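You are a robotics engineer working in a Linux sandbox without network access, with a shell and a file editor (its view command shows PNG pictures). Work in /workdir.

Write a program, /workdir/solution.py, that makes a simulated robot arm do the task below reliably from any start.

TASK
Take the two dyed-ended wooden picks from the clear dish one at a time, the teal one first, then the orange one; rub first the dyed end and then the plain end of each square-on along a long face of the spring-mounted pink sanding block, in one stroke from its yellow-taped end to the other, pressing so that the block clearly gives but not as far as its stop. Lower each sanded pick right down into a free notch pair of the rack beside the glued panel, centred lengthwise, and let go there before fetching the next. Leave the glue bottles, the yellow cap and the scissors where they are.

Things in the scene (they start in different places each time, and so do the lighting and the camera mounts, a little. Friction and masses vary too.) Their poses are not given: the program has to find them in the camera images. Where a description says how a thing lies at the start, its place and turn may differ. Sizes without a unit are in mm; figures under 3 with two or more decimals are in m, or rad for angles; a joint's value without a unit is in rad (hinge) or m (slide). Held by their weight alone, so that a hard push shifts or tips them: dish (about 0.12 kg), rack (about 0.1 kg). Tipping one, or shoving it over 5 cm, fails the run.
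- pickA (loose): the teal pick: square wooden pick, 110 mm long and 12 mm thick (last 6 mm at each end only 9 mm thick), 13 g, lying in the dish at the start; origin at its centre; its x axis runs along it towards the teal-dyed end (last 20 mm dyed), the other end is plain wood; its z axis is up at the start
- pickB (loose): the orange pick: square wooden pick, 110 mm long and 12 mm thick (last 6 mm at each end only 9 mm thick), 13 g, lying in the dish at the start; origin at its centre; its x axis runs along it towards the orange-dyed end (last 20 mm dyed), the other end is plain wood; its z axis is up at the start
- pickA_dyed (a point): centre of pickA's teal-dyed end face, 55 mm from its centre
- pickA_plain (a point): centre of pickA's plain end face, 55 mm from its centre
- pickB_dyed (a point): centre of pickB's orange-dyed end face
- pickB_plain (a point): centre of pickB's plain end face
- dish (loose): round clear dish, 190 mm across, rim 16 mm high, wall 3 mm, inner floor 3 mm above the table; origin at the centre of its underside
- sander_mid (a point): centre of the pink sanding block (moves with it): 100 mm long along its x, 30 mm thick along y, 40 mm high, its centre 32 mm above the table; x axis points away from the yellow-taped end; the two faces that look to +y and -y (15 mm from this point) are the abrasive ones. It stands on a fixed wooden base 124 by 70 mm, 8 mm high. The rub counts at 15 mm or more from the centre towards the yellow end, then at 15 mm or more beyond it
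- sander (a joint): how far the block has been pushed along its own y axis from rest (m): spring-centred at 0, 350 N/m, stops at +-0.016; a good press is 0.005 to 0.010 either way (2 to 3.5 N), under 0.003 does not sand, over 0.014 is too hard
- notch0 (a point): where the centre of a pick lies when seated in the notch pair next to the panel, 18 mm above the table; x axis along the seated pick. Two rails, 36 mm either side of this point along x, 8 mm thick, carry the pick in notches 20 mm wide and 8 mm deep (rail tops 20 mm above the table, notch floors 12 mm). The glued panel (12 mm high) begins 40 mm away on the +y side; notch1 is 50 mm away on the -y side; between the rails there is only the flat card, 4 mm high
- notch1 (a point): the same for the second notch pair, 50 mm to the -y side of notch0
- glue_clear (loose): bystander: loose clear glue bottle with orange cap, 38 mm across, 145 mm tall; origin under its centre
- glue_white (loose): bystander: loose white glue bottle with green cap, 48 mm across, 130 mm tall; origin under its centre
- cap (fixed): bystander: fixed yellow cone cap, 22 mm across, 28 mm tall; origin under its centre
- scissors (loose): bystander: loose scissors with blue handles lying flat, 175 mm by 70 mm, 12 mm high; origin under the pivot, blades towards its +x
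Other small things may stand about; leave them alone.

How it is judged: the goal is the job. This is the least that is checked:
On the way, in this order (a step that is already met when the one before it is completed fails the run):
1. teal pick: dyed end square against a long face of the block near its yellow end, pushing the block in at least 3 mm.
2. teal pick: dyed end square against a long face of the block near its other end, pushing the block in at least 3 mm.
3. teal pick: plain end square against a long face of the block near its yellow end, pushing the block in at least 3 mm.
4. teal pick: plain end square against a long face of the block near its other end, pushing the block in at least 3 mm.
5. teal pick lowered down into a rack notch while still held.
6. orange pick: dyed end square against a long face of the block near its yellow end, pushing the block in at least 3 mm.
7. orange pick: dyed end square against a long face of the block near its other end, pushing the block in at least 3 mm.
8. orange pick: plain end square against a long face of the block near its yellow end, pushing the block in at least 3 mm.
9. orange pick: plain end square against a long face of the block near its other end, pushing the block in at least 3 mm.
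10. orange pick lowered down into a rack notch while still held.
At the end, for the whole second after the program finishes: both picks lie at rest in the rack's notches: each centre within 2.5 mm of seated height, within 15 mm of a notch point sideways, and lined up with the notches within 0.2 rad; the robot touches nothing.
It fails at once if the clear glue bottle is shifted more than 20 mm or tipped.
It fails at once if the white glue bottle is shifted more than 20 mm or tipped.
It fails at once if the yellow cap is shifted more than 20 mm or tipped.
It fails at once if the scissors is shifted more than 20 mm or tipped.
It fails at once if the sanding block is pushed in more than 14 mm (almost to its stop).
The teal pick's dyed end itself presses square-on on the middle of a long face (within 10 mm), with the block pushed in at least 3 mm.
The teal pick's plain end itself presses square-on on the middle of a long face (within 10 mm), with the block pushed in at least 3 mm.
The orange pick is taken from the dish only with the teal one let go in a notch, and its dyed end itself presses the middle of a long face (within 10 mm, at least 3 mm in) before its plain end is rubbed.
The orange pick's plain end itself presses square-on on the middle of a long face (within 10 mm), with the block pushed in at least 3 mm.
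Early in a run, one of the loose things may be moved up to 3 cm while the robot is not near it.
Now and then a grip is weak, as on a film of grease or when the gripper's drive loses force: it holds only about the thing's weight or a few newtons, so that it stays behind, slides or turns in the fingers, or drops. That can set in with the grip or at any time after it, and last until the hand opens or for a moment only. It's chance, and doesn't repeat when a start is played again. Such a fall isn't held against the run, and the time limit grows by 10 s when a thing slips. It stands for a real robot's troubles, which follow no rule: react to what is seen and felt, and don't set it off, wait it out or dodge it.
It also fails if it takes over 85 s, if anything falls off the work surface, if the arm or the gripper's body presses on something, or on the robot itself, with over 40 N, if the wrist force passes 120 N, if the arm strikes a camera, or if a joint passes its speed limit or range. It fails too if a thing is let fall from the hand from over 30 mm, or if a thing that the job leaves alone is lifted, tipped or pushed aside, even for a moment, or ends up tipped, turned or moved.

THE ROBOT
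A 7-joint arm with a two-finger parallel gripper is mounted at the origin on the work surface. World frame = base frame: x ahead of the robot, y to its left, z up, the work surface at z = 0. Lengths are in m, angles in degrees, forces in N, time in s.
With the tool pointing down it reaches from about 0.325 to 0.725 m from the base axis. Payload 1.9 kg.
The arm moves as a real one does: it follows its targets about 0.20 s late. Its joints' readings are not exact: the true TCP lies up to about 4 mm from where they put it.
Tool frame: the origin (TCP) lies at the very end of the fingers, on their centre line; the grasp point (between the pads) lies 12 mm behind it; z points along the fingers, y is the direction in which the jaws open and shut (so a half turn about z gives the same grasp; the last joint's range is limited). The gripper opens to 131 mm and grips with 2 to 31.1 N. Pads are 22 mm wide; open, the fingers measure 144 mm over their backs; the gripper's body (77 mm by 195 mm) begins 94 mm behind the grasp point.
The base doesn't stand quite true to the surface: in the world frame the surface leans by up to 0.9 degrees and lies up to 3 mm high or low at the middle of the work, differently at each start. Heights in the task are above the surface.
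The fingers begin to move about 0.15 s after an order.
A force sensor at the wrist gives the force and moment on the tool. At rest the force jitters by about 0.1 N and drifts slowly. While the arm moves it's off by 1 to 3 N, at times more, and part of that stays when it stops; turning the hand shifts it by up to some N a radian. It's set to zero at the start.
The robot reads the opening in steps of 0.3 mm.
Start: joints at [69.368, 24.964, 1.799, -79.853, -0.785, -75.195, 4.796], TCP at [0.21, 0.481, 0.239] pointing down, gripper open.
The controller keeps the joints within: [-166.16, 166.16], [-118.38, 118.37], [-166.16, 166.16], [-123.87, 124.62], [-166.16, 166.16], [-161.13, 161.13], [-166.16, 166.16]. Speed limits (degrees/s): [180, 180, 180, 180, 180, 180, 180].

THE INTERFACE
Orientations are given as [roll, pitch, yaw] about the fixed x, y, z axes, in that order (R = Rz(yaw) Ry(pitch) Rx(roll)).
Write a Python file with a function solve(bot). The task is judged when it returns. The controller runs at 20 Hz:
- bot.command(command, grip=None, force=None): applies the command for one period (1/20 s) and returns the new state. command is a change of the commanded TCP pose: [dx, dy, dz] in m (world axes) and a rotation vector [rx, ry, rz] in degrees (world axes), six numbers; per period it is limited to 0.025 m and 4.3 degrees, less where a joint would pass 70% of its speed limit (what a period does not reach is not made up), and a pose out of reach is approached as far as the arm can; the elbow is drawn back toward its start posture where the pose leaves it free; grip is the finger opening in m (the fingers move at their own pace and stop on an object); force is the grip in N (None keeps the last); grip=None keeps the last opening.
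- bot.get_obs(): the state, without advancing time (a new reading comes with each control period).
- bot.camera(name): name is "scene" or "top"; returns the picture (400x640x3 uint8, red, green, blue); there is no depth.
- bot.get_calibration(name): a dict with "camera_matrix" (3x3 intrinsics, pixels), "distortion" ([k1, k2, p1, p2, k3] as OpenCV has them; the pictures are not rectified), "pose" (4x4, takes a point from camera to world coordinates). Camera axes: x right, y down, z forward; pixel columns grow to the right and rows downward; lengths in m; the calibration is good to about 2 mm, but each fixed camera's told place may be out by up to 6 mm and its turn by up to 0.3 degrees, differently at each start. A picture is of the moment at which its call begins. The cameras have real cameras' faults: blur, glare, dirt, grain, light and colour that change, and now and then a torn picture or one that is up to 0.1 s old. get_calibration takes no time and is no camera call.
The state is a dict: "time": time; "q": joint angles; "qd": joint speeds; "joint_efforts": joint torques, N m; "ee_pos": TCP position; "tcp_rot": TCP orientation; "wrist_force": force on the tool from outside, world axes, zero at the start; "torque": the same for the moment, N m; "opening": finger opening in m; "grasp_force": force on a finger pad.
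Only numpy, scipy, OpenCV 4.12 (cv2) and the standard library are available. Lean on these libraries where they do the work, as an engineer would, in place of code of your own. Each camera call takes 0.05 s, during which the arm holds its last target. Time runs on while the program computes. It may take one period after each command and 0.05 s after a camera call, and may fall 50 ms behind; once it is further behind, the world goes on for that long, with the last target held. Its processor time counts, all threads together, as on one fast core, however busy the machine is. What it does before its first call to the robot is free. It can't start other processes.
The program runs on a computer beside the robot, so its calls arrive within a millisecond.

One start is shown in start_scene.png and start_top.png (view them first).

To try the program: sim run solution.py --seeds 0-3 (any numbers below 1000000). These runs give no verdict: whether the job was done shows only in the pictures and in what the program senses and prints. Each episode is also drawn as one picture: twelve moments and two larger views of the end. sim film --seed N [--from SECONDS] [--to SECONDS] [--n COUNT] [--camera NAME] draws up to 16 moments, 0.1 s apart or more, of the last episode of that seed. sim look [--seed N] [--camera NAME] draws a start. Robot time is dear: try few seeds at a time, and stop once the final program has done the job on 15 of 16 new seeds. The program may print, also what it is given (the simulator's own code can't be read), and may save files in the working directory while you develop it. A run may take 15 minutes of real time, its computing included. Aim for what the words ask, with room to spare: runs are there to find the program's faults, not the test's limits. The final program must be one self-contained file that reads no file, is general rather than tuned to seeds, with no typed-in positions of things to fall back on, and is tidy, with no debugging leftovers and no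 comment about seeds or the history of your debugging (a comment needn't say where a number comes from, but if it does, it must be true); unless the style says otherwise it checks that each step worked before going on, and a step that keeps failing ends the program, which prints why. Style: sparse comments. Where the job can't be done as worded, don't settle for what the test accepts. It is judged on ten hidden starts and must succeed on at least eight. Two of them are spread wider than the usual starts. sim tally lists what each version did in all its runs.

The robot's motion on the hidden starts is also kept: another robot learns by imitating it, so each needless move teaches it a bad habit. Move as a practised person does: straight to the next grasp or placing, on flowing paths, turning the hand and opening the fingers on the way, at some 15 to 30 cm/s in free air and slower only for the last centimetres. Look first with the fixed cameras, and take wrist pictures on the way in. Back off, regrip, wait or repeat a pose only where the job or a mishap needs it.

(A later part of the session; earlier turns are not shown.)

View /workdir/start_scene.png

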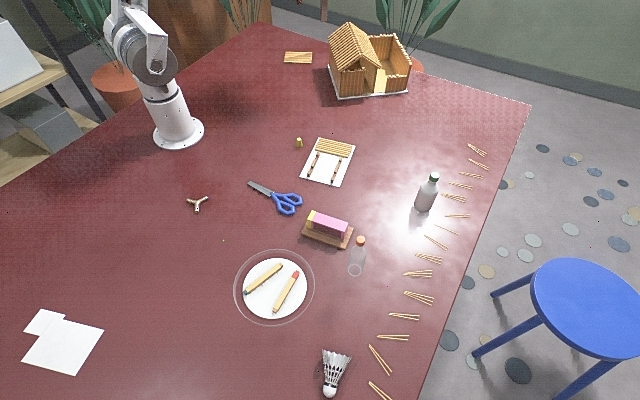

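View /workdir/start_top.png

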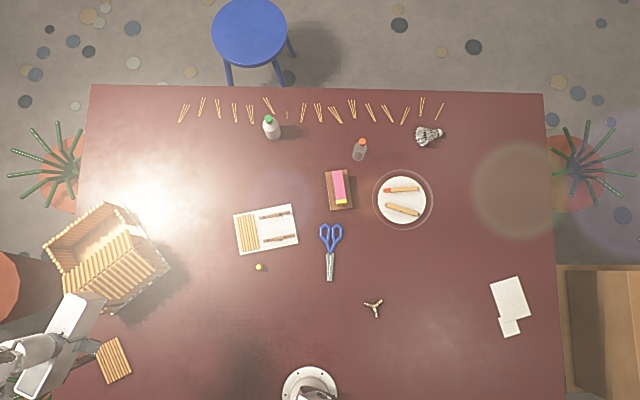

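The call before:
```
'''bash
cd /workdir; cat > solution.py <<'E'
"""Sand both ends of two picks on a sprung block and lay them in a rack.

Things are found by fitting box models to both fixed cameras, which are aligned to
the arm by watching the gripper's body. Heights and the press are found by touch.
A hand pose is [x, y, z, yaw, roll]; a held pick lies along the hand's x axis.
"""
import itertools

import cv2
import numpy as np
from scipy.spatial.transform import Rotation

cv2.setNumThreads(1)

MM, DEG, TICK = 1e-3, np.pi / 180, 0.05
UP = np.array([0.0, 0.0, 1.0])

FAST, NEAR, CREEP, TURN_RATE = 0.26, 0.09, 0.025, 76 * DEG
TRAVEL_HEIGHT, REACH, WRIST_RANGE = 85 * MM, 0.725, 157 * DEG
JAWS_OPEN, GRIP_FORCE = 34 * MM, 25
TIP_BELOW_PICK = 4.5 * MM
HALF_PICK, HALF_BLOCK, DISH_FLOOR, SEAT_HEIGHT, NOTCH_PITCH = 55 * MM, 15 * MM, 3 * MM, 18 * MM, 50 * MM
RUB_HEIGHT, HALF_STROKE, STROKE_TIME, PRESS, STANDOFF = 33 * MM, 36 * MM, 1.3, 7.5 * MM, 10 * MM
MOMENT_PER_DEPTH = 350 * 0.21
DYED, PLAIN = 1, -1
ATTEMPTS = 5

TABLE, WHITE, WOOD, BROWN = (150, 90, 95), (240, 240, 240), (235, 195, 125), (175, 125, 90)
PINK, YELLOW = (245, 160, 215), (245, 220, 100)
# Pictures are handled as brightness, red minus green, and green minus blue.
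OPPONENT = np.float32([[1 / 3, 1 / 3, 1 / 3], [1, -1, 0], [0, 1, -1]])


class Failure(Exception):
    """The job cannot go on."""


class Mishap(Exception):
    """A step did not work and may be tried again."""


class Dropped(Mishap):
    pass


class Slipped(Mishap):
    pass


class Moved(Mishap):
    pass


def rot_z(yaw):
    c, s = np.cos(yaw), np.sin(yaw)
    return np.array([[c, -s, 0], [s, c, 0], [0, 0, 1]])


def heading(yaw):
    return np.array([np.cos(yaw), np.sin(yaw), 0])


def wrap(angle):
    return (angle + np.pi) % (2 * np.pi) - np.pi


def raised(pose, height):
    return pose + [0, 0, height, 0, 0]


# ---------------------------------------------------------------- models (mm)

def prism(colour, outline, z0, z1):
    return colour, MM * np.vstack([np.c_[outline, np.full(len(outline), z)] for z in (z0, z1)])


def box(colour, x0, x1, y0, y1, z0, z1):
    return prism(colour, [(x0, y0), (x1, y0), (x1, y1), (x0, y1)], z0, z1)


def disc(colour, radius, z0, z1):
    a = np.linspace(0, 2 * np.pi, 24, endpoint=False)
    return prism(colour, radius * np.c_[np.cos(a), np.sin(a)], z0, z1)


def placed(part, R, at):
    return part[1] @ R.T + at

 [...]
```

View /workdir/o.png

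View /workdir/o2.png

```text
0 0.76 [-6.   1.8] [-14.6 -57.8] 2 [1, 1] [123.9   2.5]  2 [1, 1] clr [99. 99. 99. 99.] 0.9/-7/4 0.8/14/0
1 0.74 [-5.   5.6] [ -5.  -43.1] 2 [1, 1] [139.3   4.8]  2 [1, 1] clr [99. 77. 75. 59.] 0.0/0/0 0.0/0/0
2 0.73 [-6.9 -0.3] [-10.9 -55.4] 2 [1, 1] [134.9  11.4]  2 [1, 1] clr [99. 96. 99. 99.] 0.5/-14/0 0.2/-7/0
3 0.71 [-12.8   5.2] [ -7.6 -73.4] 2 [1, 1] [159.2   4.7]  2 [1, 1] clr [99. 99. 99. 99.] 0.0/0/0 0.0/0/0
4 0.70 [-13.6   3.4] [-20.7 -75.2] 2 [1, 0] [151.    1.8]  2 [1, 1] clr [17. 89. 81. 99.] 0.0/0/0 0.0/0/0
5 the two picks are not to be seen in the dish
6 0.65 [-5.6  2.4] [-19.7 -63.1] 2 [1, 1] [138.8   6. ]  2 [1, 1] clr [41. 86. 80. 99.] 16.3/-14/0 0.0/0/0
7 0.70 [-14.6   3.6] [ 15.3 -61. ] 2 [1, 0] [135.1   0.6]  2 [1, 1] clr [56. 61. 99. 99.] 0.0/0/0 25.0/0/0
8 the dish is not to be seen
9 the dish is not to be seen
10 0.68 [ 4.3 15.5] [-104.2 -130.2] 1 [0, 0] [100.7   5.9]  2 [1, 1] clr [99. 99. 99. 99.] 0.0/0/0 0.2/-7/0
11 0.69 [-4.4  0.5] [-33.8 -53.2] 2 [1, 1] [69.9  2.6]  2 [1, 1] clr [24. 46. 99. 99.] 0.0/0/0 0.0/0/0
12 0.71 [-14.6   3. ] [-15.2 -54.3] 2 [1, 1] [134.1   1.4]  2 [1, 1] clr [85. 21. 99. 99.] 0.0/0/0 25.0/0/0
13 0.69 [-6.9  0.1] [ -4.5 -82.5] 2 [1, 1] [127.6   4.4]  2 [1, 1] clr [99. 95. 99. 99.] 0.0/0/0 0.0/0/0
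14 0.69 [-2.1 -5.7] [-24.5 -53.4] 2 [1, 1] [129.   -0.9]  2 [1, 1] clr [ 9. 53. 97. 66.] 0.0/0/0 0.5/-14/0
15 0.68 [-17.1  -0.4] [ -7.5 -64.9] 2 [1, 1] [134.9   2. ]  2 [1, 1] clr [69. 42. 59. 55.] 0.0/0/0 0.0/0/0
16 0.66 [-4.7 -1.3] [-28.6 -54. ] 2 [1, 1] [154.6   1.4]  2 [1, 1] clr [70. 60. 74. 99.] 7.4/0/4 0.2/7/0
17 0.68 [-0.6 11.4] [-45.7 -51.3] 2 [1, 0] [74.3  7.3]  2 [1, 1] clr [99. 99. 79. 54.] 0.1/0/0 0.0/0/0
18 0.66 [-6.2  3. ] [-37.9 -72.2] 2 [1, 0] [93.7 -0.6]  2 [1, 1] clr [12. 74. 99. 99.] 0.5/-14/0 0.0/0/0
19 0.69 [-5.4  7.8] [-19.  -51.6] 2 [1, 1] [159.7   8.1]  2 [1, 1] clr [99. 99. 99. 99.] 0.0/0/0 10.2/14/0
20 0.63 [-1.3  3.3] [ -7.5 -92.1] 2 [1, 1] [138.8   7.8]  2 [1, 1] clr [99. 77. 84. 45.] 0.2/-7/0 0.0/0/0
21 0.66 [-6.  -1.9] [-15.3 -50.2] 2 [1, 1] [116.4   2.9]  2 [1, 1] clr [99. 99. 99. 99.] 3.5/-14/0 0.0/0/0
22 0.66 [-7.7  9.7] [-10.3 -51.5] 2 [1, 1] [146.8   2.6]  2 [1, 1] clr [72. 99. 40. -4.] 0.0/0/0 0.0/0/0
23 0.68 [-20.2   0.5] [-22.9 -64.8] 2 [1, 1] [145.8   5.4]  2 [1, 1] clr [60. 71. 99. 99.] 9.1/-7/0 0.4/-7/0
24 0.64 [-13.   -1.1] [-21.3 -62.2] 2 [1, 1] [151.5   4.8]  2 [1, 1] clr [-9. 61. 99. 99.] 0.0/0/0 0.0/0/0
25 0.71 [-4.7  3.4] [-30.1 -55. ] 2 [1, 1] [116.9  -1.1]  2 [1, 1] clr [92. 99. 99. 99.] 0.0/0/0 0.0/0/0
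26 0.73 [-5.1 -0.1] [  5.6 -55.9] 2 [1, 1] [141.5   3.7]  2 [1, 1] clr [86. 99. 54. 50.] 0.0/0/0 0.0/0/0
27 0.70 [-4.7  3. ] [-11.3 -72.5] 2 [1, 1] [114.2   2.2]  2 [1, 1] clr [72. 83. 99. 99.] 0.0/0/0 0.0/0/0
28 0.68 [-2.6  7.1] [-18.6 -51.8] 2 [1, 1] [173.5   3.8]  2 [1, 1] clr [99. 99. 73. 55.] 0.0/0/0 0.0/0/0
29 the dish is not to be seen
30 0.67 [-6.3  1.1] [-12.2 -50.5] 2 [1, 1] [161.9  -0.2]  2 [1, 1] clr [99. 99. 94. 44.] 0.0/0/0 0.0/0/0
31 0.69 [-5.4  8.5] [ -9.8 -81.6] 2 [1, 1] [146.    4.3]  2 [1, 1] clr [99. 99. 99. 99.] 0.0/0/0 0.0/0/0
32 the dish is not to be seen
33 0.65 [-9.9  5.1] [-12.6 -48.1] 2 [1, 1] [153.3   0. ]  2 [1, 1] clr [99. 99. 70. 45.] 0.1/0/0 0.2/-7/0
34 0.66 [ 7.7 -5.8] [-67.3 -74.3] 2 [1, 1] [148.8   1.1]  2 [1, 1] clr [64. 22. 82. 53.] 0.0/0/0 0.0/0/0
35 0.65 [-4.   8.2] [-36.3 -60.6] 2 [1, 1] [151.9  -0.8]  2 [1, 1] clr [99. 99. 51. 99.] 0.0/0/0 0.0/0/0
36 0.65 [-9.2  3.7] [ -4.8 -52.5] 2 [1, 1] [163.3  -0.7]  2 [1, 1] clr [99. 99. 56. 97.] 0.0/0/0 0.5/14/0
37 0.70 [-3.7 21.7] [-62.6 -99.2] 2 [1, 1] [81.8 -3.2]  2 [1, 1] clr [99. 99. 70. 89.] 0.0/0/0 0.0/0/0
38 0.72 [-7.4  5.3] [-35.5 -63.5] 2 [1, 1] [145.7   3.3]  2 [1, 1] clr [99. 99. 76. 80.] 0.2/-7/0 0.4/-7/0
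39 0.69 [-6.3  8.3] [ -7.8 -61.4] 2 [1, 1] [117.5   1.7]  2 [1, 1] clr [99. 99. 99. 99.] 6.1/-7/0 2.4/0/0
40 0.69 [-11.8   3.2] [  2.3 -54.6] 2 [1, 1] [159.1  -0.9]  2 [1, 1] clr [99. 99. 76. 69.] 0.0/0/0 0.0/0/0
41 0.67 [-6.8  3.3] [-40.8 -60.9] 2 [1, 1] [120.3   5.4]  2 [1, 1] clr [99. 99. 99. 99.] 11.9/-14/0 0.0/0/0
42 the dish is not to be seen
43 0.67 [-14.6   5.7] [-20.5 -47.5] 2 [1, 1] [110.1   1.1]  2 [1, 1] clr [99. 99. 82. 99.] 0.0/0/0 3.9/0/4
44 0.66 [-10.8   4.7] [-28.5 -49.5] 2 [1, 1] [114.8   1.2]  2 [1, 1] clr [99. 99. 57. 60.] 0.0/0/0 15.5/0/0
45 0.68 [ 2.6 -6.2] [-39.2 -38.9] 2 [1, 1] [125.8   1.8]  2 [1, 1] clr [99. 99. 99. 99.] 0.0/0/0 0.2/0/0
46 0.68 [-3.7  0.4] [-17.2 -56.9] 2 [1, 1] [151.6  -8.1]  2 [1, 1] clr [97. 99. 99. 99.] 0.0/0/0 0.0/0/0
47 0.68 [-3.2 -3.5] [ -7.5 -44.2] 2 [1, 1] [143.5   3.3]  2 [1, 1] clr [99. 99. 80. 99.] 0.0/0/0 0.0/0/0
```

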